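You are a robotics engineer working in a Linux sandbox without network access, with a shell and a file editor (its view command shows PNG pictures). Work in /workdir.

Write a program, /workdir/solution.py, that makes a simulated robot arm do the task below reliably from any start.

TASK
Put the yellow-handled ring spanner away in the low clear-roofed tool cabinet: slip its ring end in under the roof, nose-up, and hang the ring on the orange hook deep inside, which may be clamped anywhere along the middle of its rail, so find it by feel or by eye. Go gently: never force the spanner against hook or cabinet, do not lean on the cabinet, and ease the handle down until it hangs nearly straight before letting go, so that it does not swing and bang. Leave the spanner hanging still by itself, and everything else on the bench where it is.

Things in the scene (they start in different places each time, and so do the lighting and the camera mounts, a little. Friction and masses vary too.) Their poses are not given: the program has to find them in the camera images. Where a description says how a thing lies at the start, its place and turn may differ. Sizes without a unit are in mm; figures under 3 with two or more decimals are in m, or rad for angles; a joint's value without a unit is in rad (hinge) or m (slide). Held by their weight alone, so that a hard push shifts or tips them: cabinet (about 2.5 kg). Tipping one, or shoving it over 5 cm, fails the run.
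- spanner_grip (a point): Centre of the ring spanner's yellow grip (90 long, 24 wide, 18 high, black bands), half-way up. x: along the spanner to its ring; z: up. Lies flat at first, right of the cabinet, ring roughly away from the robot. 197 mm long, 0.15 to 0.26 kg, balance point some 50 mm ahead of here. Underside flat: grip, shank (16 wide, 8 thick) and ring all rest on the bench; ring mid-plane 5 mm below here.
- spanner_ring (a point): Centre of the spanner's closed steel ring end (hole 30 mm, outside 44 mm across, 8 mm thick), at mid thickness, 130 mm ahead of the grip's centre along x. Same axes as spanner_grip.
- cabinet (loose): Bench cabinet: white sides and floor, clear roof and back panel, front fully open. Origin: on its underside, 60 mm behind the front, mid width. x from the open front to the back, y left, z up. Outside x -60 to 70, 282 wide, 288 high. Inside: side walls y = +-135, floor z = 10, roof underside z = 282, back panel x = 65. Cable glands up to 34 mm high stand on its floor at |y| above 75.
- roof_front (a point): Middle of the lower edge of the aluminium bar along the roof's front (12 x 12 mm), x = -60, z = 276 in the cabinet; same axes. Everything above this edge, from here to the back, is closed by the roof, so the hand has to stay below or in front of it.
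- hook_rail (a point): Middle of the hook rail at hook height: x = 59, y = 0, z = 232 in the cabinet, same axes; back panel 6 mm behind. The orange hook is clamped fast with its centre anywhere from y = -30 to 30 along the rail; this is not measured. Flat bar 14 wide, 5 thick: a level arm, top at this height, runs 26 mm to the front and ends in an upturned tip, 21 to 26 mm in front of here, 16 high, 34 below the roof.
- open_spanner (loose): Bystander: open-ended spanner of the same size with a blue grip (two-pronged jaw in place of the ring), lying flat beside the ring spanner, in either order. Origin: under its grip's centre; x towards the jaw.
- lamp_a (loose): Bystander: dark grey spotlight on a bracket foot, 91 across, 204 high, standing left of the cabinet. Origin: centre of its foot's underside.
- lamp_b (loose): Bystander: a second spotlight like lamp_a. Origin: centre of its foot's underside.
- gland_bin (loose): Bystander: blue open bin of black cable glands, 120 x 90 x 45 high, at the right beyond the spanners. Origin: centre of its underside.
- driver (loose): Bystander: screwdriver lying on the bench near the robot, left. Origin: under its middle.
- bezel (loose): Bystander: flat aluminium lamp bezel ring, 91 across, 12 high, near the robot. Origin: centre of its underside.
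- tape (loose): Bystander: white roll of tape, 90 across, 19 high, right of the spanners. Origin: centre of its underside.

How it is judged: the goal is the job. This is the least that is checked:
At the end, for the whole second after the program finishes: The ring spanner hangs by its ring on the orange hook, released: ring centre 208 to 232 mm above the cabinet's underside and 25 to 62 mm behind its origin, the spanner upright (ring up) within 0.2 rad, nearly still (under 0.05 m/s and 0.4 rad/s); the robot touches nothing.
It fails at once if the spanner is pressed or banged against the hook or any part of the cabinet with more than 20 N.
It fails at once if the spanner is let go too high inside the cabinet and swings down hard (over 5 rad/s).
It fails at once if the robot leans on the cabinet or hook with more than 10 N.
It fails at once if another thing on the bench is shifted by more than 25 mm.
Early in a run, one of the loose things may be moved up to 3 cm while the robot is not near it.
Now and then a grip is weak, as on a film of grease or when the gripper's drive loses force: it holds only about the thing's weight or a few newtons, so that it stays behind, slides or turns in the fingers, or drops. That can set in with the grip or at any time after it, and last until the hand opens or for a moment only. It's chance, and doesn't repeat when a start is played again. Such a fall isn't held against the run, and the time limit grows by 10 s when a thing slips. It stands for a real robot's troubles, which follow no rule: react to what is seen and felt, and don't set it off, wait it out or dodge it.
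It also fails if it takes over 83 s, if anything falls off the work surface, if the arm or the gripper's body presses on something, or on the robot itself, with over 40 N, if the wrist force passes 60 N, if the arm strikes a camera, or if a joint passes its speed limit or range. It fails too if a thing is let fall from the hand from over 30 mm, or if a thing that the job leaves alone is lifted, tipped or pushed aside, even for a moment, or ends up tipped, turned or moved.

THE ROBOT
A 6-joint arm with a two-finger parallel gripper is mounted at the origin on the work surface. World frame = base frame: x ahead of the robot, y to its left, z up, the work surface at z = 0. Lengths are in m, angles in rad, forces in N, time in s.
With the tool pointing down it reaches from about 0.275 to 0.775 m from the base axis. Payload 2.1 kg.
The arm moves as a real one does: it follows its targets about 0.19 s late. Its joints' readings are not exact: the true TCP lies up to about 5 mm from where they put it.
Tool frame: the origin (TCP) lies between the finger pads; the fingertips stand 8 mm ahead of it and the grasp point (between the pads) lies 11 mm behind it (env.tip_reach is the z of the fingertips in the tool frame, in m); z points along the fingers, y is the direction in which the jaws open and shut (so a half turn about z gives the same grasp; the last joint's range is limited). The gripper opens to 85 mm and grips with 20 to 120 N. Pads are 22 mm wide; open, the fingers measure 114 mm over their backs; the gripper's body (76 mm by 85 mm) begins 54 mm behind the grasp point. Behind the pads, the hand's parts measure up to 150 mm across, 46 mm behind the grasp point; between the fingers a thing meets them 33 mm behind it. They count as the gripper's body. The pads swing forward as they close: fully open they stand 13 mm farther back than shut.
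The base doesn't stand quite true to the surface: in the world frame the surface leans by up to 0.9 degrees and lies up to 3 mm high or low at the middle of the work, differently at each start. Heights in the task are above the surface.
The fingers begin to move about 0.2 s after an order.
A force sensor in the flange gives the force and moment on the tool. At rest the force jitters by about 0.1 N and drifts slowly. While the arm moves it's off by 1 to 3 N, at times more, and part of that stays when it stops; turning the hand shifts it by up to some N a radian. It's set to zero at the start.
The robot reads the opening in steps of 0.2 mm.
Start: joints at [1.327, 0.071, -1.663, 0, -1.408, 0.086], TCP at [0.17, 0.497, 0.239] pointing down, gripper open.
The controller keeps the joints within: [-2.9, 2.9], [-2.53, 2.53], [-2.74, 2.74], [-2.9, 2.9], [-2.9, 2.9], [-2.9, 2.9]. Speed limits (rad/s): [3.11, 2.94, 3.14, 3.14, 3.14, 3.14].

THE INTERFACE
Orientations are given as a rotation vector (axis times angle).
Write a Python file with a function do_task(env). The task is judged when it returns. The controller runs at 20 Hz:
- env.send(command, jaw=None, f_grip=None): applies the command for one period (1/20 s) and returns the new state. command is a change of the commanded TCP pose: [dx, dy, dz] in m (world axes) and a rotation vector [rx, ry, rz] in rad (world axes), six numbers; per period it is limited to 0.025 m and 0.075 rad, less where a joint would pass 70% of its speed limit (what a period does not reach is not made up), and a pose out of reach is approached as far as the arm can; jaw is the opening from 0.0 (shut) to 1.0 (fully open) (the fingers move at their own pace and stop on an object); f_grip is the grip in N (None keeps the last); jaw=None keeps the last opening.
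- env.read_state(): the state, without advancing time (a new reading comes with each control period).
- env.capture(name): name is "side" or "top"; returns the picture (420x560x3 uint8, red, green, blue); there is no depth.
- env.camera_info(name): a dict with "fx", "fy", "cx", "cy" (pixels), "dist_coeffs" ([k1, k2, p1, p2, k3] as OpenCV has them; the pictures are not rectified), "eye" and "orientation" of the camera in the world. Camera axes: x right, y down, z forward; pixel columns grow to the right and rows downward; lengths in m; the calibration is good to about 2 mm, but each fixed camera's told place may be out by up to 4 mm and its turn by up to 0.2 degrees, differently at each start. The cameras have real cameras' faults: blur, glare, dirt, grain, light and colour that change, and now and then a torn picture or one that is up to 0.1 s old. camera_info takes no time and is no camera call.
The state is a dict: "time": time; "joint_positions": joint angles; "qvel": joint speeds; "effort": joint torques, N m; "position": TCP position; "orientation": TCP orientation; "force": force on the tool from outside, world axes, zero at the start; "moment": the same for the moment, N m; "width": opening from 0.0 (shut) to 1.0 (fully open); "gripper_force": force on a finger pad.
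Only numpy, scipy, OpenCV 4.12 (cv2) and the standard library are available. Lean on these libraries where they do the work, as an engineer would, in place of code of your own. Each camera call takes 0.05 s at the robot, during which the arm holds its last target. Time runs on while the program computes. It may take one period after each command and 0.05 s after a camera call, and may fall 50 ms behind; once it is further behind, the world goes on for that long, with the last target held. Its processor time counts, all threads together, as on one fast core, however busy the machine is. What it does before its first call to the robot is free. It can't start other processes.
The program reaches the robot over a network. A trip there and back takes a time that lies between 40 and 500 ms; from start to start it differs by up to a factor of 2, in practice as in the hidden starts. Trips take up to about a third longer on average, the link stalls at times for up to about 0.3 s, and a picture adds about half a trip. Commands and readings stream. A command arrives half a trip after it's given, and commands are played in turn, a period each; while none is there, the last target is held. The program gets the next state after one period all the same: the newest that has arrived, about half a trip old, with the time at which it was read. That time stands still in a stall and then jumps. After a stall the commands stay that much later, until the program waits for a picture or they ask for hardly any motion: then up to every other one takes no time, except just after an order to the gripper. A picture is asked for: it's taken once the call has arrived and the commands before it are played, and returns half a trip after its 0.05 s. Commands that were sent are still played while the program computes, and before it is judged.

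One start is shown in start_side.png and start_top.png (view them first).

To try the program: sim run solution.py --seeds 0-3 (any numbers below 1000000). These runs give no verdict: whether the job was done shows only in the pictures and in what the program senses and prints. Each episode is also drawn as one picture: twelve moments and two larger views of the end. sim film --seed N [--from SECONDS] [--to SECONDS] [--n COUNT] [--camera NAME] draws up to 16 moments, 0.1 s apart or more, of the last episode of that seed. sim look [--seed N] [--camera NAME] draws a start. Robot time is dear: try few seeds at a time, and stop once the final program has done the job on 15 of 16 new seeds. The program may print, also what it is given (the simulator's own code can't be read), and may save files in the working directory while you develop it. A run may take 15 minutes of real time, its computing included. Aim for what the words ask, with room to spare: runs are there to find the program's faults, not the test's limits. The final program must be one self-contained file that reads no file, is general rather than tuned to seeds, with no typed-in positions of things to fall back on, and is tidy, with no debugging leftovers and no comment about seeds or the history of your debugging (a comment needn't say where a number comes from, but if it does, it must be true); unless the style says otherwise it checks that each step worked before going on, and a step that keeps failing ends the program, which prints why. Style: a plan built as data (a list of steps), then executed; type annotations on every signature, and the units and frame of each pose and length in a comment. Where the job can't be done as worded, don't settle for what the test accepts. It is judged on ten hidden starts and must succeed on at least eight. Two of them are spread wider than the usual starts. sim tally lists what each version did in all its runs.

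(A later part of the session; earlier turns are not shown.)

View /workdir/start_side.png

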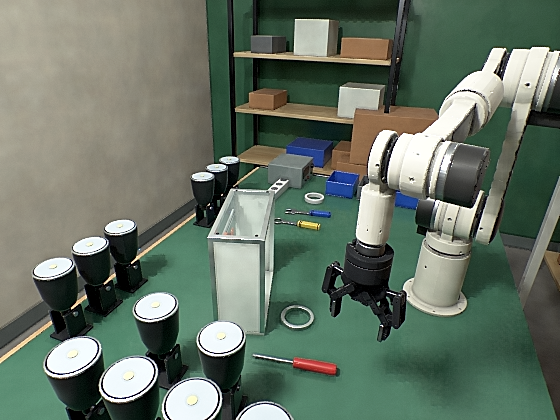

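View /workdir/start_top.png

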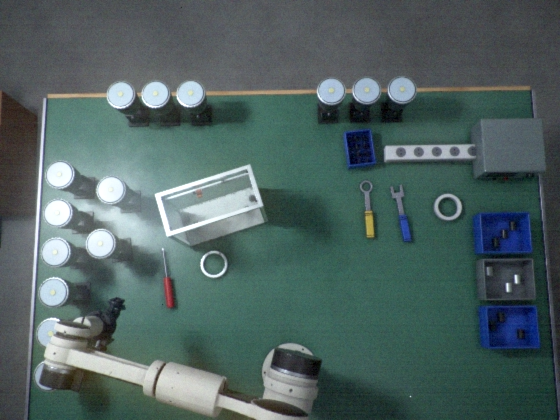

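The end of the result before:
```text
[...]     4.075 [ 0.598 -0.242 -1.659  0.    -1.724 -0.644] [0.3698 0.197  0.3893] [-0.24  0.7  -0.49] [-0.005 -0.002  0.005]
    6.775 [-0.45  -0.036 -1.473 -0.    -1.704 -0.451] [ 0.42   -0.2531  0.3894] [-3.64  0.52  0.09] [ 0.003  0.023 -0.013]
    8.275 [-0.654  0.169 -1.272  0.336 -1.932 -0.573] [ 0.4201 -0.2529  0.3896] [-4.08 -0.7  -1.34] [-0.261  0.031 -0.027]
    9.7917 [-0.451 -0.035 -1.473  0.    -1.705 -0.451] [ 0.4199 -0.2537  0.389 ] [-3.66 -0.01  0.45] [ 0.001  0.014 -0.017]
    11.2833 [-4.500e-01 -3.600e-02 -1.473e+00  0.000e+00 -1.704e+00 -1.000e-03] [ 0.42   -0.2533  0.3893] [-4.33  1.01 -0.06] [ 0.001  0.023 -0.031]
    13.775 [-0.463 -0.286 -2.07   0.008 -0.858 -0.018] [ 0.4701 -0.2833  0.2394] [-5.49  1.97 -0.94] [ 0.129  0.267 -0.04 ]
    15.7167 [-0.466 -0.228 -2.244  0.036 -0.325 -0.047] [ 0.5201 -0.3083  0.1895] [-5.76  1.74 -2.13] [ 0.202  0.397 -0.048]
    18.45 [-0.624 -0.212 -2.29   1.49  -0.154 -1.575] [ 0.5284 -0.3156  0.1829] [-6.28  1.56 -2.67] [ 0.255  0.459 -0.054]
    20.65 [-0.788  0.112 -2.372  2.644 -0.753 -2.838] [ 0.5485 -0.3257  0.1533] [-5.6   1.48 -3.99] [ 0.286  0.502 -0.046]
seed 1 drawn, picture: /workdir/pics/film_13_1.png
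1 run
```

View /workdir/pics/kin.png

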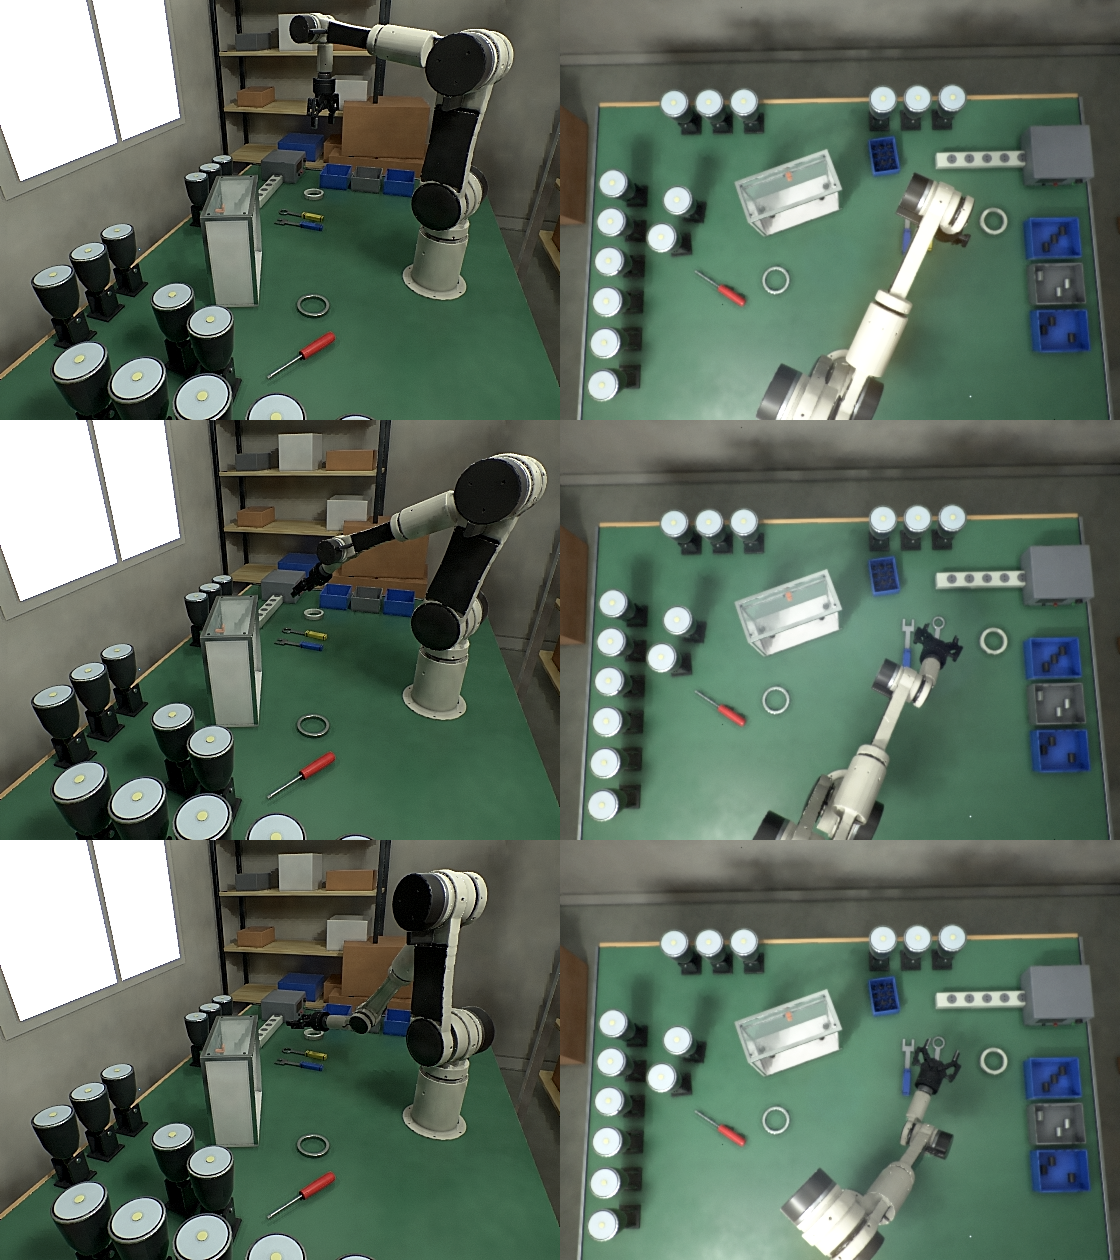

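```bash
cd /workdir; cat > kin.py <<'E'
import pickle,numpy as np
from scipy.spatial.transform import Rotation as R
from scipy.optimize import least_squares
L,I=pickle.load(open('data/kin.pkl','rb'))
Q=np.array([s['joint_positions'] for s in L]);P=np.array([s['position'] for s in L]);O=R.from_rotvec([s['orientation'] for s in L])
import itertools
best=[]
for sg in itertools.product([1,-1],repeat=2):
  ax=np.array([[0,0,1],[0,1,0],[0,-1,0],[0,0,sg[0]],[0,-1,0],[0,0,sg[1]]],float)
  Rs=[R.identity(len(Q))]
  for i in range(6): Rs.append(Rs[-1]*R.from_rotvec(Q[:,i:i+1]*ax[i]))
  E=Rs[-1].inv()*O; m=E.mean(); e=(m.inv()*E).magnitude()
  print(sg,m.as_rotvec(),e.max())
  if e.max()<.05:
    A=np.concatenate([r.as_matrix() for r in Rs],2).reshape(-1,21)
    keep=[2,3,4,6,8,9,11,13,20, 0,1,12,15,18,19]
    x=np.linalg.lstsq(A[:,keep],P.ravel(),rcond=None)[0];X=np.zeros(21);X[keep]=x
    print(X.reshape(7,3).round(5),np.abs(A@X-P.ravel()).max())
t=np.array([s['time'] for s in L]);F=np.array([s['force'] for s in L]);M=np.array([s['moment'] for s in L])
C=P[0]+np.cumsum([s['cmd'][:3] for s in L],0)
for i in list(range(0,40,2))+list(range(120,170,2)): print(i,t[i],C[i].round(4),P[i].round(4),F[i].round(2),M[i].round(3))
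E
python3 kin.py
```

```text
(1, 1) [3.31183841e-18 0.00000000e+00 3.14159265e+00] 1.1347084172952888e-15
[[-0.       0.       0.29103]
 [-0.       0.00868  0.     ]
 [ 0.       0.       0.34641]
 [-0.       0.       0.50531]
 [ 0.      -0.05402  0.     ]
 [ 0.       0.       0.     ]
 [ 0.       0.       0.31525]] 1.1102230246251565e-15
(1, -1) [9.71007870e-18 1.22059589e-15 2.67364873e+00] 3.137588241876323
(-1, 1) [-0.02194094  0.13744655  3.10209881] 3.1027912381769394
(-1, -1) [-1.32624446e-10  1.74668926e-01  2.70831226e+00] 1.0688887853332212
0 0.0 [0.1699 0.4965 0.239 ] [0.1699 0.4965 0.2389] [0. 0. 0.] [0.008 0.005 0.003]
2 0.0833 [0.1699 0.4965 0.242 ] [0.1699 0.4965 0.2389] [-0.16  0.18 -0.15] [ 0.007 -0.003 -0.001]
4 0.1917 [0.1699 0.4965 0.2524] [0.1699 0.4965 0.2389] [ 0.06 -0.03 -0.13] [-0.003  0.01   0.006]
6 0.275 [0.1699 0.4965 0.272 ] [0.1699 0.4964 0.239 ] [ 0.12 -0.04 -0.66] [ 0.008  0.004 -0.002]
8 0.3583 [0.1699 0.4965 0.299 ] [0.1698 0.4962 0.2408] [ 0.12  0.13 -0.76] [-0.001  0.004 -0.002]
10 0.4667 [0.1699 0.4965 0.3288] [0.1699 0.4963 0.2486] [ 0.07  0.72 -0.54] [-0.     0.    -0.007]
12 0.55 [0.1699 0.4965 0.3558] [0.1699 0.4964 0.26  ] [ 0.54  1.57 -0.14] [-0.001  0.014  0.003]
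14 0.6833 [0.1699 0.4965 0.3753] [0.17   0.4969 0.2892] [ 0.05  0.94 -2.21] [-0.01  -0.003  0.009]
16 0.7667 [0.1699 0.4965 0.3858] [0.1701 0.4973 0.3118] [ 0.42  1.16 -1.2 ] [-0.004 -0.004 -0.006]
18 0.8917 [0.1699 0.4965 0.3888] [0.1702 0.4976 0.3456] [-0.05 -0.37  0.11] [-0.01   0.     0.015]
20 0.9917 [0.1699 0.4965 0.3889] [0.1702 0.4976 0.3672] [ 0.24 -0.29  0.43] [-0.006 -0.003  0.009]
22 1.0917 [0.1699 0.4965 0.3889] [0.1702 0.4974 0.3805] [-0.83  0.66  0.71] [-0.013  0.006  0.004]
24 1.1833 [0.1699 0.4965 0.3889] [0.1701 0.4971 0.3859] [-0.43  0.36 -0.07] [-0.01   0.006 -0.002]
26 1.2917 [0.1699 0.4965 0.3889] [0.17   0.4967 0.3878] [0.06 0.45 0.36] [-0.011  0.008  0.005]
28 1.375 [0.1699 0.4965 0.3889] [0.1699 0.4966 0.3884] [0.08 0.48 0.01] [ 0.006 -0.003  0.002]
30 1.4667 [0.1699 0.4965 0.3889] [0.17   0.4966 0.3888] [ 0.25  0.44 -0.26] [0.    0.003 0.001]
32 1.5917 [0.1699 0.4965 0.3889] [0.17   0.4966 0.3891] [-0.11  0.36  0.03] [-0.001 -0.004 -0.004]
34 1.65 [0.17   0.4965 0.3889] [0.17   0.4966 0.3891] [ 0.08  0.38 -0.11] [-0.002  0.004  0.007]
36 1.7833 [0.1707 0.4953 0.3889] [0.17   0.4967 0.3892] [ 0.11  0.13 -0.32] [ 0.006 -0.002 -0.002]
38 1.8833 [0.1736 0.491  0.3889] [0.17   0.4967 0.3892] [-0.17  0.19 -0.11] [-0.006 -0.002 -0.008]
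120 5.9917 [ 0.4199 -0.2531  0.3889] [ 0.4155 -0.2217  0.3891] [-5.1  -1.6   0.04] [-0.053  0.008 -0.008]
122 6.0833 [ 0.4199 -0.2535  0.3889] [ 0.4168 -0.2359  0.3889] [-2.37 -1.04  0.49] [-0.05   0.01  -0.013]
124 6.1833 [ 0.4199 -0.2535  0.3889] [ 0.4182 -0.2453  0.3891] [-3.62  0.05  0.28] [-0.028  0.021 -0.014]
126 6.275 [ 0.4199 -0.2535  0.3889] [ 0.4191 -0.2496  0.3893] [-3.87  0.24  0.43] [-0.018  0.021 -0.014]
128 6.3667 [ 0.4199 -0.2535  0.3889] [ 0.4196 -0.2514  0.3895] [-4.19  0.21 -0.52] [-0.004  0.01  -0.013]
130 6.4583 [ 0.4199 -0.2535  0.3889] [ 0.4198 -0.2522  0.3897] [-4.22  0.52 -0.09] [ 0.003  0.016 -0.001]
132 6.5917 [ 0.4199 -0.2535  0.3889] [ 0.42   -0.2527  0.3896] [-3.61  0.49 -0.22] [-0.002  0.013 -0.015]
134 6.6833 [ 0.4199 -0.2535  0.3889] [ 0.42   -0.2529  0.3895] [-3.87  0.32 -0.26] [-0.009  0.002 -0.009]
136 6.775 [ 0.4199 -0.2535  0.3889] [ 0.42   -0.2531  0.3894] [-3.64  0.52  0.09] [ 0.003  0.023 -0.013]
138 6.8833 [ 0.4199 -0.2535  0.3889] [ 0.42   -0.2532  0.3894] [-3.63  0.86  0.  ] [-0.01   0.019 -0.013]
140 6.9917 [ 0.4199 -0.2535  0.3889] [ 0.42   -0.2533  0.3893] [-3.59  0.7  -0.11] [-0.003  0.015 -0.009]
142 7.0917 [ 0.4199 -0.2535  0.3889] [ 0.42   -0.2534  0.3893] [-3.64  0.51  0.02] [ 0.     0.013 -0.015]
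144 7.1833 [ 0.4199 -0.2535  0.3889] [ 0.4203 -0.253   0.3895] [-4.35  0.54 -0.53] [-0.001  0.012 -0.024]
146 7.2833 [ 0.4199 -0.2535  0.3889] [ 0.4202 -0.2522  0.3899] [-3.58 -0.33 -0.38] [-0.001  0.022 -0.013]
148 7.3833 [ 0.4199 -0.2535  0.3889] [ 0.4202 -0.2519  0.39  ] [-4.38  0.01  0.04] [-0.046  0.018 -0.014]
150 7.4917 [ 0.4199 -0.2535  0.3889] [ 0.4201 -0.2522  0.3896] [-3.51 -0.37  0.41] [-0.105  0.022 -0.018]
152 7.575 [ 0.4199 -0.2535  0.3889] [ 0.42   -0.2531  0.3888] [-4.11 -0.52 -0.53] [-0.165  0.014 -0.018]
154 7.65 [ 0.4199 -0.2535  0.3889] [ 0.4199 -0.254   0.388 ] [-3.96 -1.46 -0.58] [-0.212  0.029 -0.016]
156 7.75 [ 0.4199 -0.2535  0.3889] [ 0.4199 -0.255   0.3873] [-3.97 -1.83 -0.1 ] [-0.252  0.025 -0.008]
158 7.8833 [ 0.4199 -0.2535  0.3889] [ 0.4199 -0.2546  0.3878] [-3.63 -0.62 -1.44] [-0.268  0.033 -0.016]
160 7.9917 [ 0.4199 -0.2535  0.3889] [ 0.42   -0.2534  0.3893] [-3.5  -0.58 -0.43] [-0.258  0.038 -0.013]
162 8.0917 [ 0.4199 -0.2535  0.3889] [ 0.4201 -0.2528  0.3899] [-3.75 -0.79 -0.93] [-0.248  0.049 -0.013]
164 8.1667 [ 0.4199 -0.2535  0.3889] [ 0.4201 -0.2528  0.3899] [-3.57 -0.71 -1.24] [-0.26   0.039 -0.031]
166 8.275 [ 0.4199 -0.2535  0.3889] [ 0.4201 -0.2529  0.3896] [-4.08 -0.7  -1.34] [-0.261  0.031 -0.027]
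168 8.3583 [ 0.4199 -0.2535  0.3889] [ 0.4201 -0.253   0.3895] [-3.53 -1.03 -1.32] [-0.254  0.045 -0.019]
```

```bash
cd /workdir; cat > v2.py <<'E'
import pickle,glob,cv2,numpy as np
F=sorted(glob.glob('data/probe_*.pkl'))
rows=[]
for k,(a,b) in ((0,((150,150),(160,170))),(3,((160,175),(210,180))),(7,((165,140),(155,170)))):
    d=pickle.load(open(F[k],'rb'))
    t=np.mean(d['top'],0).astype(np.uint8)[a[1]-5:a[1]+85,a[0]-5:a[0]+125,::-1]
    s=np.mean(d['side'],0).astype(np.uint8)[b[1]:b[1]+90,b[0]:b[0]+120,::-1]
    rows.append(cv2.resize(np.hstack([t,s]),None,fx=7,fy=7,interpolation=cv2.INTER_CUBIC))
cv2.imwrite('pics/Z.png',np.vstack(rows))
E
python3 v2.py
```

View /workdir/pics/Z.png

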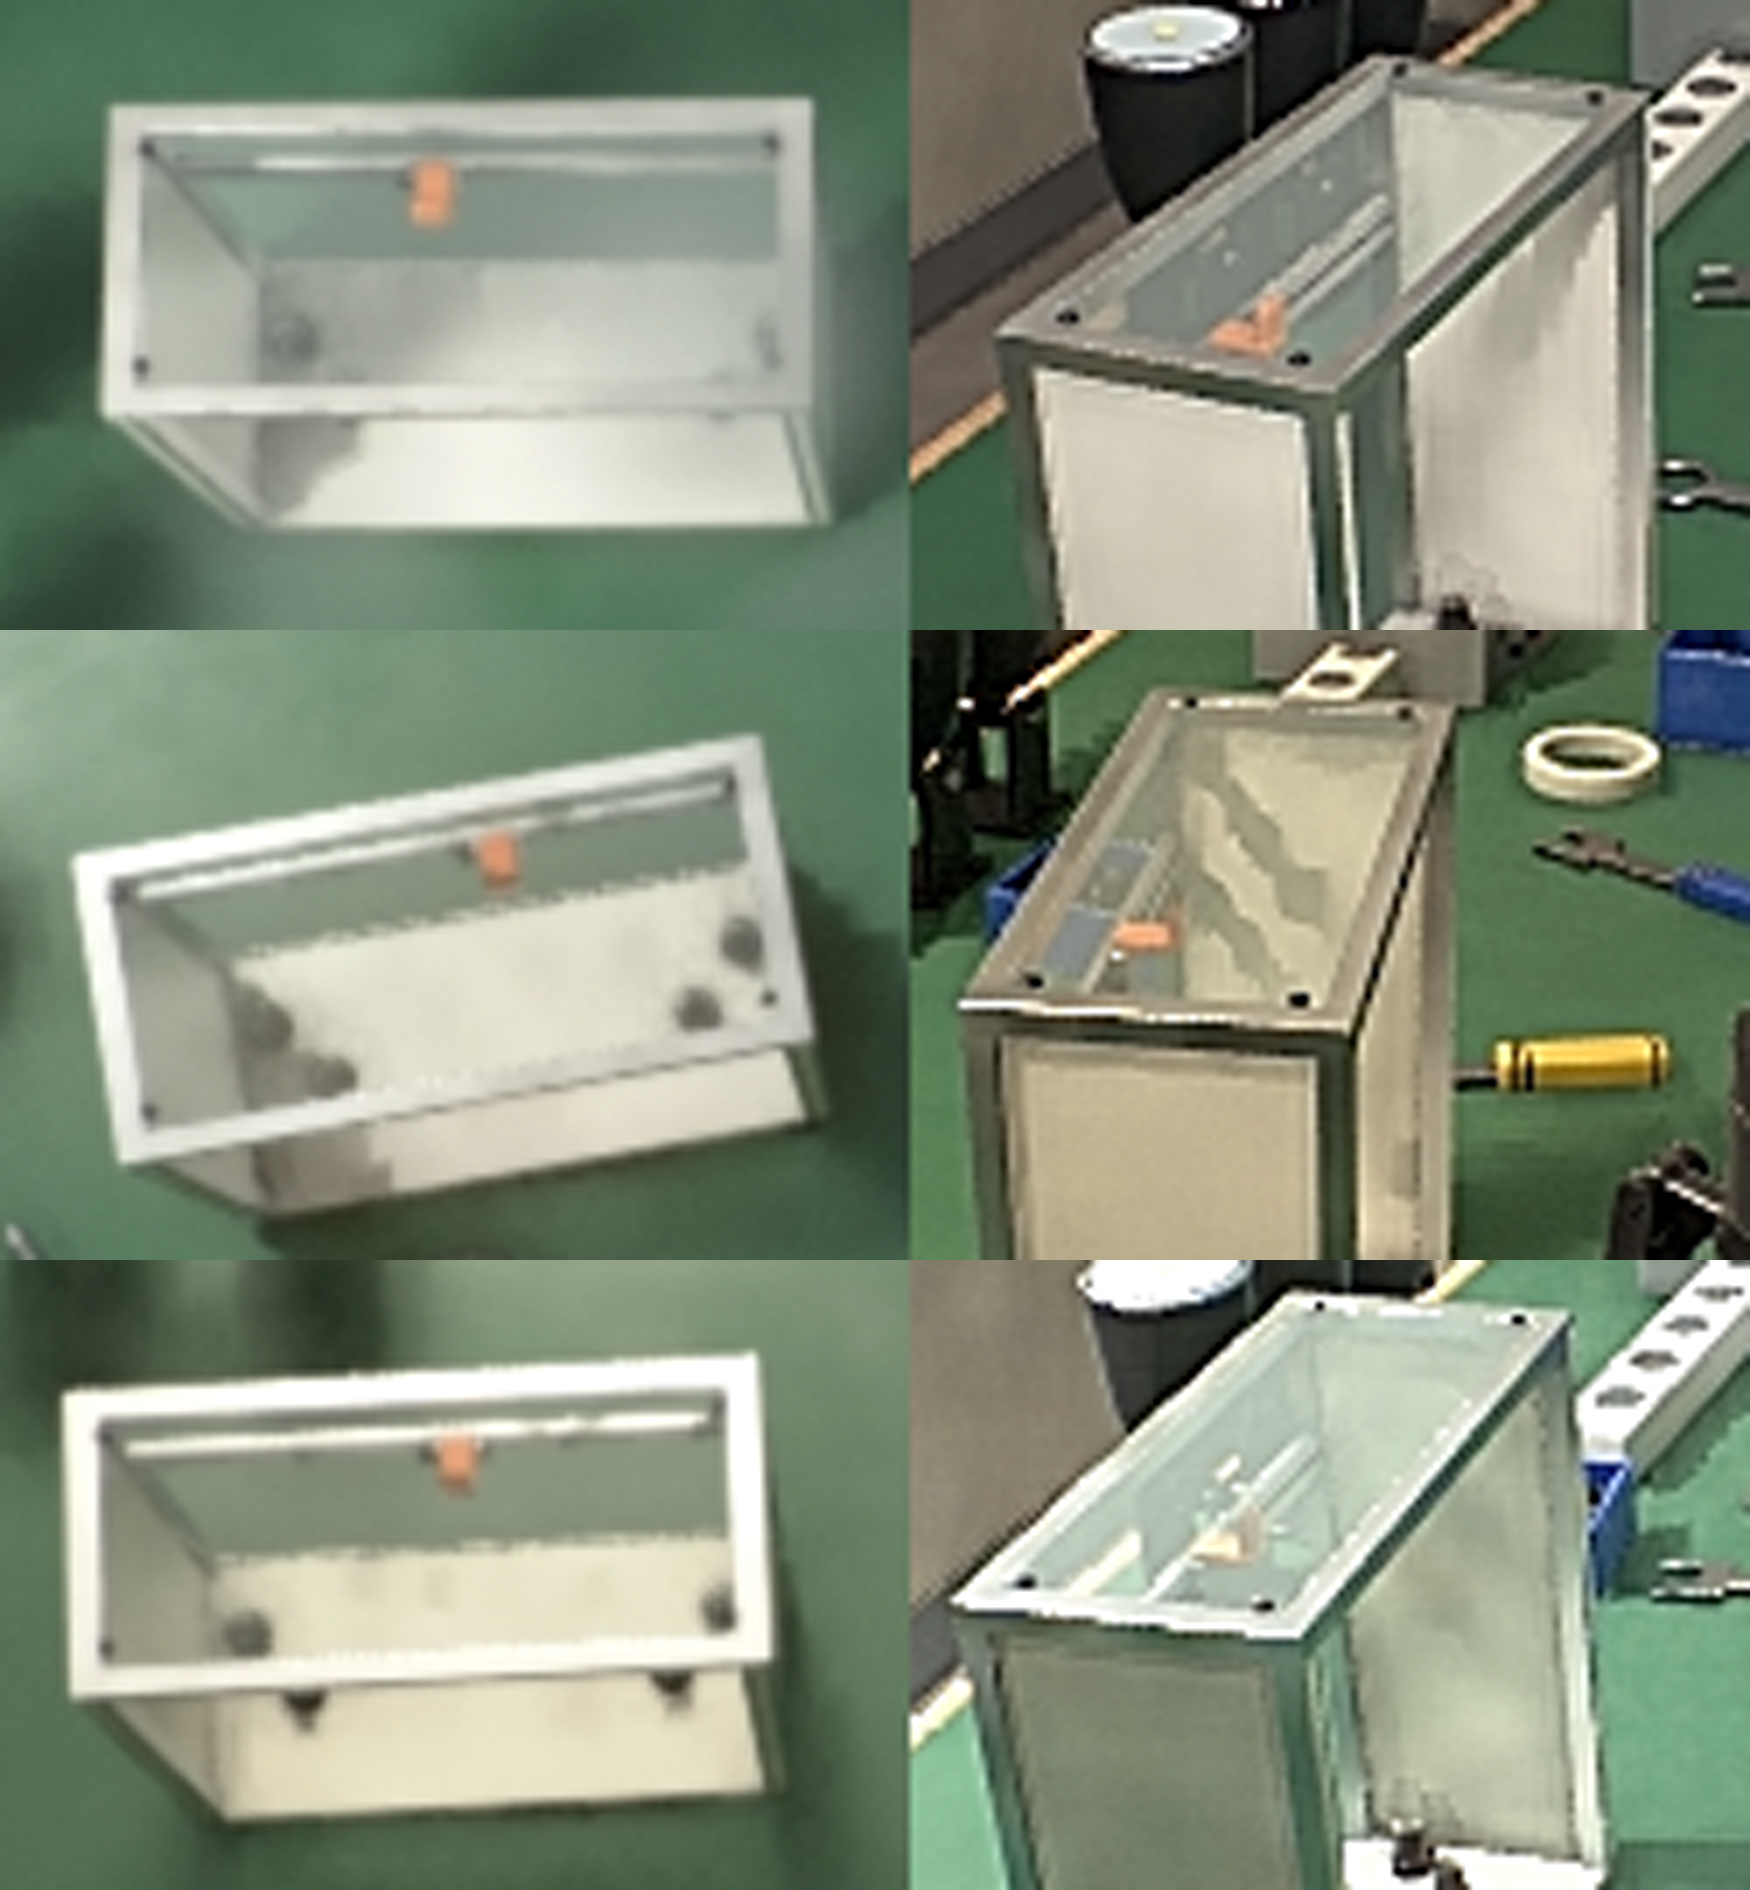

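```bash
cd /workdir; cat > vis0.py <<'E'
import pickle,glob,cv2,numpy as np,time
from scipy.spatial.transform import Rotation as R
from scipy.optimize import minimize
from scipy.ndimage import map_coordinates
class Cam:
    def __init__(s,i):
        s.K=np.array([[i['fx'],0,i['cx']],[0,i['fy'],i['cy']],[0,0,1]]);s.d=np.array(i['dist_coeffs']);s.eye=np.array(i['eye']);s.R=R.from_rotvec(i['orientation']).as_matrix()
    def proj(s,p):
        p=np.asarray(p,float);c=(p.reshape(-1,3)-s.eye)@s.R
        return cv2.projectPoints(c,np.zeros(3),np.zeros(3),s.K,s.d)[0].reshape(p.shape[:-1]+(2,))
    def ray(s,uv):
        n=cv2.undistortPoints(np.array(uv,float).reshape(1,1,2),s.K,s.d).ravel();r=s.R@np.array([*n,1]);return r/np.linalg.norm(r)
    def at(s,uv,z):
        r=s.ray(uv);return s.eye+r*(z-s.eye[2])/r[2]
def rect(cam,img,z,x0,x1,y0,y1,st):
    c=np.array([[x0,y0,z],[x1,y0,z],[x1,y1,z],[x0,y1,z]]);g=((c[:,:2]-[x0,y0])/st).astype(np.float32)
    H=cv2.getPerspectiveTransform(g,cam.proj(c).astype(np.float32))
    return cv2.warpPerspective(img,H,(int((x1-x0)/st),int((y1-y0)/st)),flags=cv2.INTER_LINEAR|cv2.WARP_INVERSE_MAP,borderMode=cv2.BORDER_REPLICATE)
def coarse(cam,img):
    st=.004;w=np.log(img[...,0]+20)
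    P=rect(cam,w,.288,.2,1.0,-.5,.7,st)
    g=np.arange(-45,46)*st;X,Y=np.meshgrid(g,g);best=(-9,)
    for a in np.radians(np.arange(-45,61,2.5)):
        x=X*np.cos(a)+Y*np.sin(a)-.005;y=-X*np.sin(a)+Y*np.cos(a)
        d=np.maximum(abs(x)-.065,abs(y)-.141)
        pos=((d<0)&(d>-.012))*1.;neg=((d>0)&(d<.012)&(x>-.06))*1.
        T=(pos/pos.sum()-neg/neg.sum()).astype(np.float32)
        m=cv2.matchTemplate(P,T,cv2.TM_CCORR);_,v,_,l=cv2.minMaxLoc(m)
        if v>best[0]:best=(v,.2+(l[0]+45)*st,-.5+(l[1]+45)*st,a)
    return best
def W(p,pts): return R.from_euler('z',p[2]).apply(pts)+[p[0],p[1],0]
def fine(cam,img,p):
    w=cv2.GaussianBlur(img[...,0],(0,0),.6)
    ys=np.linspace(-.13,.13,40);xs=np.linspace(-.05,.06,20)
    pts=np.array([[.07,y,.288] for y in ys]+[[x,s*.141,.288] for s in(1,-1) for x in xs]);n=np.array([[1,0,0]]*40+[[0,1,0]]*20+[[0,-1,0]]*20)*.003
    def f(q):
        a=cam.proj(W(q/[1e3,1e3,1e2],np.vstack([pts-n,pts+n])));v=map_coordinates(w,a.T[::-1],order=1)
        return -(v[:80]-v[80:]).mean()
    q0=np.array(p)*[1e3,1e3,1e2]
    r=minimize(f,q0,method='Nelder-Mead',options=dict(initial_simplex=np.vstack([q0,q0+2*np.eye(3)]),xatol=.05,fatol=.01))
    return r.x/[1e3,1e3,1e2]
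if __name__=='__main__':
  TT=[];SS=[];PP=[]
  for f in sorted(glob.glob('data/probe_*.pkl')):
    d=pickle.load(open(f,'rb'));top=Cam(d['top_info']);side=Cam(d['side_info'])
    img=np.mean(d['top'],0).astype(np.float32);t=time.process_time()
    b=coarse(top,img);p=fine(top,img,b[1:]);t=time.process_time()-t
    # hook
    c=top.proj(W(p,[.046,0,.235])).astype(int);sub=img[c[1]-12:c[1]+13,c[0]-20:c[0]+21]
    o=cv2.GaussianBlur(sub[...,0]-sub[...,1]*.5-sub[...,2]*.5,(0,0),.7);o-=np.median(o);wt=np.clip(o-.4*o.max(),0,.4*o.max())
    m=cv2.moments(wt);uv=c+[m['m10']/m['m00']-20,m['m01']/m['m00']-12]
    h=R.from_euler('z',-p[2]).apply(top.at(uv,.235)-[p[0],p[1],0])
    print(round(b[0],2),p[:2].round(3),np.degrees([p[2],np.arctan2(p[1],p[0])]).round(1),'r',np.hypot(*p[:2]).round(3),(h*1e3).round(1),o.max().round(),round(t,2));PP.append([*p,h[1]])
    # roof rectified from both
    out=[]
    for cam,im in((top,img),(side,np.mean(d['side'],0).astype(np.float32))):
        X,Y=np.meshgrid(np.arange(-.08,.09,.001),np.arange(-.16,.16,.001));uvs=cam.proj(W(p,np.stack([X,Y,X*0+.288],-1).reshape(-1,3))).reshape(X.shape+(2,)).astype(np.float32)
        out.append(cv2.remap(im,uvs,None,cv2.INTER_CUBIC))
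    TT.append(out[0]);SS.append(out[1])
  np.save('data/cab.npy',PP)
  cv2.imwrite('pics/R.png',np.vstack([np.hstack(TT),np.hstack(SS)])[...,::-1])
E
python3 vis0.py
```

View /workdir/pics/R.png

```text
0.72 [0.582 0.197] [-0.4 18.7] r 0.614 [ 45.1  16.3 235. ] 86.0 0.1
0.61 [0.571 0.155] [18.9 15.2] r 0.592 [ 45.3 -10.2 235. ] 88.0 0.08
0.8 [0.617 0.231] [ 0.7 20.6] r 0.659 [ 42.9   5.8 235. ] 56.0 0.08
0.5 [0.456 0.198] [11.7 23.5] r 0.498 [ 49.3 -24.9 235. ] 82.0 0.07
0.63 [0.595 0.033] [1.6 3.2] r 0.596 [ 46.1   2.5 235. ] 79.0 0.07
0.64 [0.503 0.248] [ 5.3 26.3] r 0.561 [ 45.7 -28.9 235. ] 92.0 0.07
0.68 [0.466 0.174] [ 7.7 20.5] r 0.498 [ 44.6  31.  235. ] 54.0 0.08
0.67 [0.599 0.199] [ 4.6 18.4] r 0.632 [ 47.3 -15.1 235. ] 83.0 0.08
0.74 [0.572 0.22 ] [15.8 21. ] r 0.613 [ 43.6  21.8 235. ] 69.0 0.08
0.64 [0.58  0.147] [ 2.8 14.2] r 0.599 [ 44.8   1.6 235. ] 86.0 0.07
0.55 [0.627 0.056] [1.6 5.1] r 0.629 [ 45.  26. 235.] 69.0 0.07
0.4 [0.601 0.206] [ 1.1 18.9] r 0.635 [ 44.7 -23.8 235. ] 49.0 0.07
[ WARN:0@2.804] global loadsave.cpp:1063 imwrite_ Unsupported depth image for selected encoder is fallbacked to CV_8U.
```

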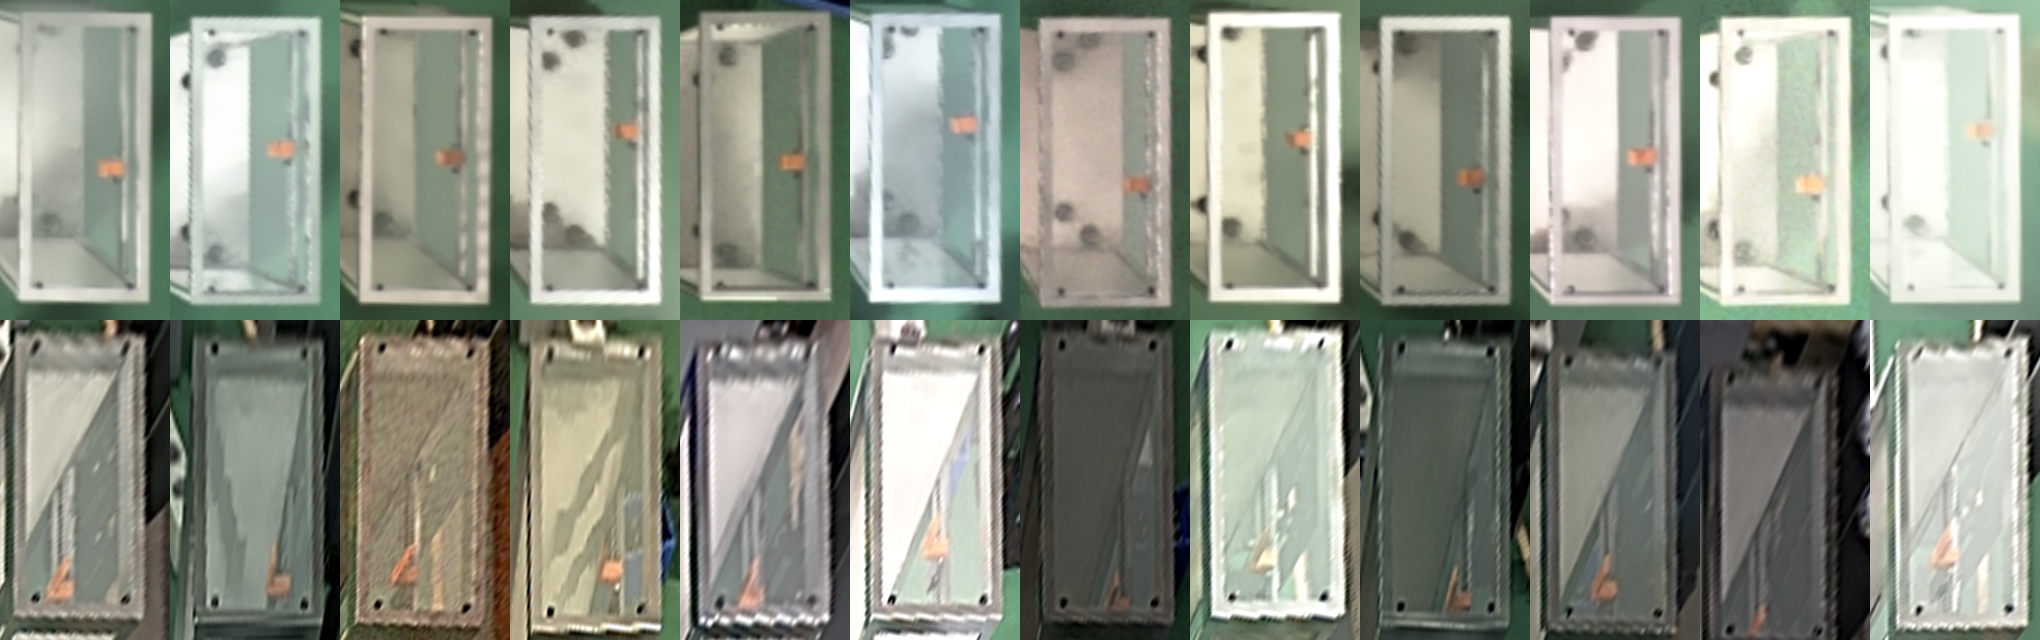

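```bash
cd /workdir; cat > ik0.py <<'E'
import numpy as np
from scipy.spatial.transform import Rotation as R
from scipy.optimize import least_squares
AX=np.array([[0,0,1],[0,1,0],[0,-1,0],[0,0,1],[0,-1,0],[0,0,1]],float)
LK=np.array([[0,.00868,.29103],[0,0,.34641],[0,0,.50531],[0,-.05402,0],[0,0,0],[0,0,.31525]])
def fk(q):
    r=R.identity();p=np.zeros(3);P=[]
    for i in range(6): r=r*R.from_rotvec(AX[i]*q[i]);p=p+r.apply(LK[i]);P.append(p)
    return p,r*R.from_rotvec([0,0,np.pi]),P
if __name__=='__main__':
  print(fk([-.45,-.036,-1.473,0,-1.704,0])[1].as_matrix().round(2))
  for c in list(np.load('data/cab.npy')[[0,1,2,3,5,6,10]])+[[.43,.1,.1,0],[.66,.1,.3,0]]:
    print(np.round(c,2))
    for a in (0,15,30):
      q=np.array([.3,-.3,-2.1,0,-.5,0]);s=''
      for th in (40,50,60,75,90):
        Rc=R.from_euler('z',c[2]);ring=Rc.apply([.042,c[3],.225])+[c[0],c[1],0]
        Rs=Rc*R.from_euler('y',-th,degrees=True);p=ring-Rs.apply([.11,0,0]);el=np.radians(90-th+a)
        def f(x):
            pp,r,_=fk([*x[:3],0,x[3],0]);return [*(pp-p),r.apply([0,0,1])[2]+np.sin(el)]
        x=least_squares(f,q[[0,1,2,4]]).x;q=np.array([*x[:3],0,x[3],0])
        s+=' | %d: q2 %.2f q3 %.2f q5 %.2f dyaw %.0f'%(th,q[1],q[2],q[4],np.degrees(q[0]-c[2]))
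      print(' a',a,s)
E
python3 ik0.py
```

```text
[[ 0.9  -0.43  0.  ]
 [-0.43 -0.9  -0.  ]
 [ 0.   -0.   -1.  ]]
[ 0.58  0.2  -0.01  0.02]
 a 0  | 40: q2 -0.21 q3 -2.26 q5 -0.39 dyaw 26 | 50: q2 -0.19 q3 -2.37 q5 -0.09 dyaw 26 | 60: q2 -0.10 q3 -2.43 q5 0.24 dyaw 25 | 75: q2 0.18 q3 -2.41 q5 0.76 dyaw 24 | 90: q2 0.52 q3 -2.28 q5 1.23 dyaw 23
 a 15  | 40: q2 -0.06 q3 -2.03 q5 -0.73 dyaw 26 | 50: q2 -0.10 q3 -2.16 q5 -0.47 dyaw 26 | 60: q2 -0.10 q3 -2.27 q5 -0.19 dyaw 25 | 75: q2 0.01 q3 -2.35 q5 0.27 dyaw 24 | 90: q2 0.25 q3 -2.33 q5 0.75 dyaw 23
 a 30  | 40: q2 0.14 q3 -1.77 q5 -1.05 dyaw 26 | 50: q2 0.06 q3 -1.92 q5 -0.81 dyaw 26 | 60: q2 0.00 q3 -2.05 q5 -0.56 dyaw 25 | 75: q2 -0.01 q3 -2.20 q5 -0.16 dyaw 24 | 90: q2 0.10 q3 -2.28 q5 0.28 dyaw 23
[ 0.57  0.16  0.33 -0.01]
 a 0  | 40: q2 -0.31 q3 -2.34 q5 -0.41 dyaw -0 | 50: q2 -0.29 q3 -2.45 q5 -0.11 dyaw -0 | 60: q2 -0.19 q3 -2.51 q5 0.22 dyaw -0 | 75: q2 0.12 q3 -2.48 q5 0.77 dyaw -0 | 90: q2 0.49 q3 -2.34 q5 1.26 dyaw -0
 a 15  | 40: q2 -0.15 q3 -2.11 q5 -0.74 dyaw -0 | 50: q2 -0.20 q3 -2.24 q5 -0.48 dyaw -0 | 60: q2 -0.19 q3 -2.35 q5 -0.20 dyaw -0 | 75: q2 -0.07 q3 -2.43 q5 0.27 dyaw -0 | 90: q2 0.20 q3 -2.40 q5 0.77 dyaw -0
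 a 30  | 40: q2 0.05 q3 -1.86 q5 -1.05 dyaw -0 | 50: q2 -0.03 q3 -2.01 q5 -0.81 dyaw -0 | 60: q2 -0.08 q3 -2.13 q5 -0.57 dyaw -0 | 75: q2 -0.08 q3 -2.28 q5 -0.16 dyaw -0 | 90: q2 0.03 q3 -2.35 q5 0.28 dyaw -0
[0.62 0.23 0.01 0.01]
 a 0  | 40: q2 -0.08 q3 -2.15 q5 -0.38 dyaw 26 | 50: q2 -0.06 q3 -2.25 q5 -0.08 dyaw 25 | 60: q2 0.03 q3 -2.31 q5 0.24 dyaw 25 | 75: q2 0.27 q3 -2.30 q5 0.73 dyaw 24 | 90: q2 0.58 q3 -2.17 q5 1.18 dyaw 23
 a 15  | 40: q2 0.06 q3 -1.91 q5 -0.73 dyaw 26 | 50: q2 0.02 q3 -2.04 q5 -0.47 dyaw 25 | 60: q2 0.02 q3 -2.15 q5 -0.19 dyaw 25 | 75: q2 0.12 q3 -2.24 q5 0.26 dyaw 24 | 90: q2 0.34 q3 -2.22 q5 0.72 dyaw 23
 a 30  | 40: q2 0.25 q3 -1.64 q5 -1.07 dyaw 26 | 50: q2 0.17 q3 -1.80 q5 -0.82 dyaw 25 | 60: q2 0.12 q3 -1.93 q5 -0.57 dyaw 25 | 75: q2 0.11 q3 -2.08 q5 -0.17 dyaw 24 | 90: q2 0.20 q3 -2.16 q5 0.26 dyaw 23
[ 0.46  0.2   0.2  -0.02]
 a 0  | 40: q2 -0.75 q3 -2.62 q5 -0.57 dyaw 16 | 50: q2 -0.79 q3 -2.75 q5 -0.31 dyaw 15 | 60: q2 -0.70 q3 -2.83 q5 0.04 dyaw 15 | 75: q2 -0.18 q3 -2.78 q5 0.76 dyaw 14 | 90: q2 0.38 q3 -2.58 q5 1.39 dyaw 13
 a 15  | 40: q2 -0.50 q3 -2.38 q5 -0.82 dyaw 16 | 50: q2 -0.58 q3 -2.52 q5 -0.59 dyaw 15 | 60: q2 -0.61 q3 -2.64 q5 -0.33 dyaw 15 | 75: q2 -0.47 q3 -2.74 q5 0.17 dyaw 14 | 90: q2 -0.06 q3 -2.69 q5 0.80 dyaw 13
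 a 30  | 40: q2 -0.25 q3 -2.14 q5 -1.07 dyaw 16 | 50: q2 -0.35 q3 -2.28 q5 -0.86 dyaw 15 | 60: q2 -0.42 q3 -2.41 q5 -0.63 dyaw 15 | 75: q2 -0.45 q3 -2.57 q5 -0.24 dyaw 14 | 90: q2 -0.31 q3 -2.64 q5 0.24 dyaw 13
[ 0.5   0.25  0.09 -0.03]
 a 0  | 40: q2 -0.47 q3 -2.45 q5 -0.46 dyaw 25 | 50: q2 -0.46 q3 -2.57 q5 -0.16 dyaw 24 | 60: q2 -0.35 q3 -2.63 q5 0.18 dyaw 23 | 75: q2 0.01 q3 -2.60 q5 0.78 dyaw 22 | 90: q2 0.44 q3 -2.45 q5 1.32 dyaw 21
 a 15  | 40: q2 -0.28 q3 -2.22 q5 -0.76 dyaw 25 | 50: q2 -0.34 q3 -2.36 q5 -0.51 dyaw 24 | 60: q2 -0.34 q3 -2.46 q5 -0.23 dyaw 23 | 75: q2 -0.21 q3 -2.55 q5 0.25 dyaw 22 | 90: q2 0.10 q3 -2.52 q5 0.79 dyaw 21
 a 30  | 40: q2 -0.06 q3 -1.98 q5 -1.05 dyaw 25 | 50: q2 -0.15 q3 -2.12 q5 -0.82 dyaw 24 | 60: q2 -0.21 q3 -2.25 q5 -0.58 dyaw 23 | 75: q2 -0.22 q3 -2.40 q5 -0.18 dyaw 22 | 90: q2 -0.10 q3 -2.47 q5 0.28 dyaw 21
[0.47 0.17 0.13 0.03]
 a 0  | 40: q2 -0.68 q3 -2.58 q5 -0.54 dyaw 23 | 50: q2 -0.70 q3 -2.71 q5 -0.27 dyaw 23 | 60: q2 -0.60 q3 -2.78 q5 0.09 dyaw 22 | 75: q2 -0.14 q3 -2.74 q5 0.77 dyaw 21 | 90: q2 0.39 q3 -2.56 q5 1.38 dyaw 20
 a 15  | 40: q2 -0.44 q3 -2.34 q5 -0.80 dyaw 23 | 50: q2 -0.52 q3 -2.48 q5 -0.57 dyaw 23 | 60: q2 -0.54 q3 -2.60 q5 -0.30 dyaw 22 | 75: q2 -0.40 q3 -2.70 q5 0.20 dyaw 21 | 90: q2 -0.02 q3 -2.65 q5 0.80 dyaw 20
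 a 30  | 40: q2 -0.20 q3 -2.11 q5 -1.06 dyaw 23 | 50: q2 -0.30 q3 -2.24 q5 -0.85 dyaw 23 | 60: q2 -0.37 q3 -2.37 q5 -0.62 dyaw 22 | 75: q2 -0.40 q3 -2.53 q5 -0.22 dyaw 21 | 90: q2 -0.26 q3 -2.61 q5 0.25 dyaw 20
[0.63 0.06 0.03 0.03]
 a 0  | 40: q2 -0.18 q3 -2.24 q5 -0.39 dyaw 11 | 50: q2 -0.16 q3 -2.34 q5 -0.09 dyaw 10 | 60: q2 -0.06 q3 -2.40 q5 0.24 dyaw 10 | 75: q2 0.21 q3 -2.38 q5 0.75 dyaw 10 | 90: q2 0.54 q3 -2.24 q5 1.21 dyaw 9
 a 15  | 40: q2 -0.03 q3 -2.00 q5 -0.73 dyaw 11 | 50: q2 -0.07 q3 -2.13 q5 -0.47 dyaw 10 | 60: q2 -0.07 q3 -2.24 q5 -0.19 dyaw 10 | 75: q2 0.05 q3 -2.32 q5 0.27 dyaw 10 | 90: q2 0.28 q3 -2.29 q5 0.74 dyaw 9
 a 30  | 40: q2 0.16 q3 -1.75 q5 -1.06 dyaw 11 | 50: q2 0.08 q3 -1.89 q5 -0.82 dyaw 10 | 60: q2 0.03 q3 -2.02 q5 -0.56 dyaw 10 | 75: q2 0.03 q3 -2.17 q5 -0.16 dyaw 10 | 90: q2 0.13 q3 -2.24 q5 0.27 dyaw 9
[0.43 0.1  0.1  0.  ]
 a 0  | 40: q2 -1.10 q3 -2.77 q5 -0.77 dyaw 15 | 50: q2 -1.31 q3 -2.96 q5 -0.63 dyaw 14 | 60: q2 -1.55 q3 -3.14 q5 -0.50 dyaw 14 | 75: q2 -0.51 q3 -2.97 q5 0.63 dyaw 13 | 90: q2 0.34 q3 -2.70 q5 1.47 dyaw 12
 a 15  | 40: q2 -0.72 q3 -2.51 q5 -0.91 dyaw 15 | 50: q2 -0.85 q3 -2.66 q5 -0.72 dyaw 14 | 60: q2 -0.95 q3 -2.80 q5 -0.51 dyaw 14 | 75: q2 -0.89 q3 -2.94 q5 -0.04 dyaw 13 | 90: q2 -0.27 q3 -2.85 q5 0.75 dyaw 12
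 a 30  | 40: q2 -0.42 q3 -2.28 q5 -1.11 dyaw 15 | 50: q2 -0.55 q3 -2.42 q5 -0.92 dyaw 14 | 60: q2 -0.65 q3 -2.55 q5 -0.72 dyaw 14 | 75: q2 -0.73 q3 -2.72 q5 -0.36 dyaw 13 | 90: q2 -0.60 q3 -2.82 q5 0.12 dyaw 12
[0.66 0.1  0.3  0.  ]
 a 0  | 40: q2 -0.07 q3 -2.13 q5 -0.38 dyaw -5 | 50: q2 -0.04 q3 -2.23 q5 -0.08 dyaw -5 | 60: q2 0.04 q3 -2.29 q5 0.24 dyaw -5 | 75: q2 0.29 q3 -2.27 q5 0.73 dyaw -5 | 90: q2 0.59 q3 -2.15 q5 1.16 dyaw -4
 a 15  | 40: q2 0.07 q3 -1.90 q5 -0.74 dyaw -5 | 50: q2 0.03 q3 -2.03 q5 -0.47 dyaw -5 | 60: q2 0.04 q3 -2.13 q5 -0.19 dyaw -5 | 75: q2 0.14 q3 -2.21 q5 0.26 dyaw -5 | 90: q2 0.36 q3 -2.19 q5 0.72 dyaw -4
 a 30  | 40: q2 0.26 q3 -1.63 q5 -1.07 dyaw -5 | 50: q2 0.18 q3 -1.78 q5 -0.83 dyaw -5 | 60: q2 0.13 q3 -1.91 q5 -0.57 dyaw -5 | 75: q2 0.13 q3 -2.06 q5 -0.17 dyaw -5 | 90: q2 0.22 q3 -2.13 q5 0.26 dyaw -4
```

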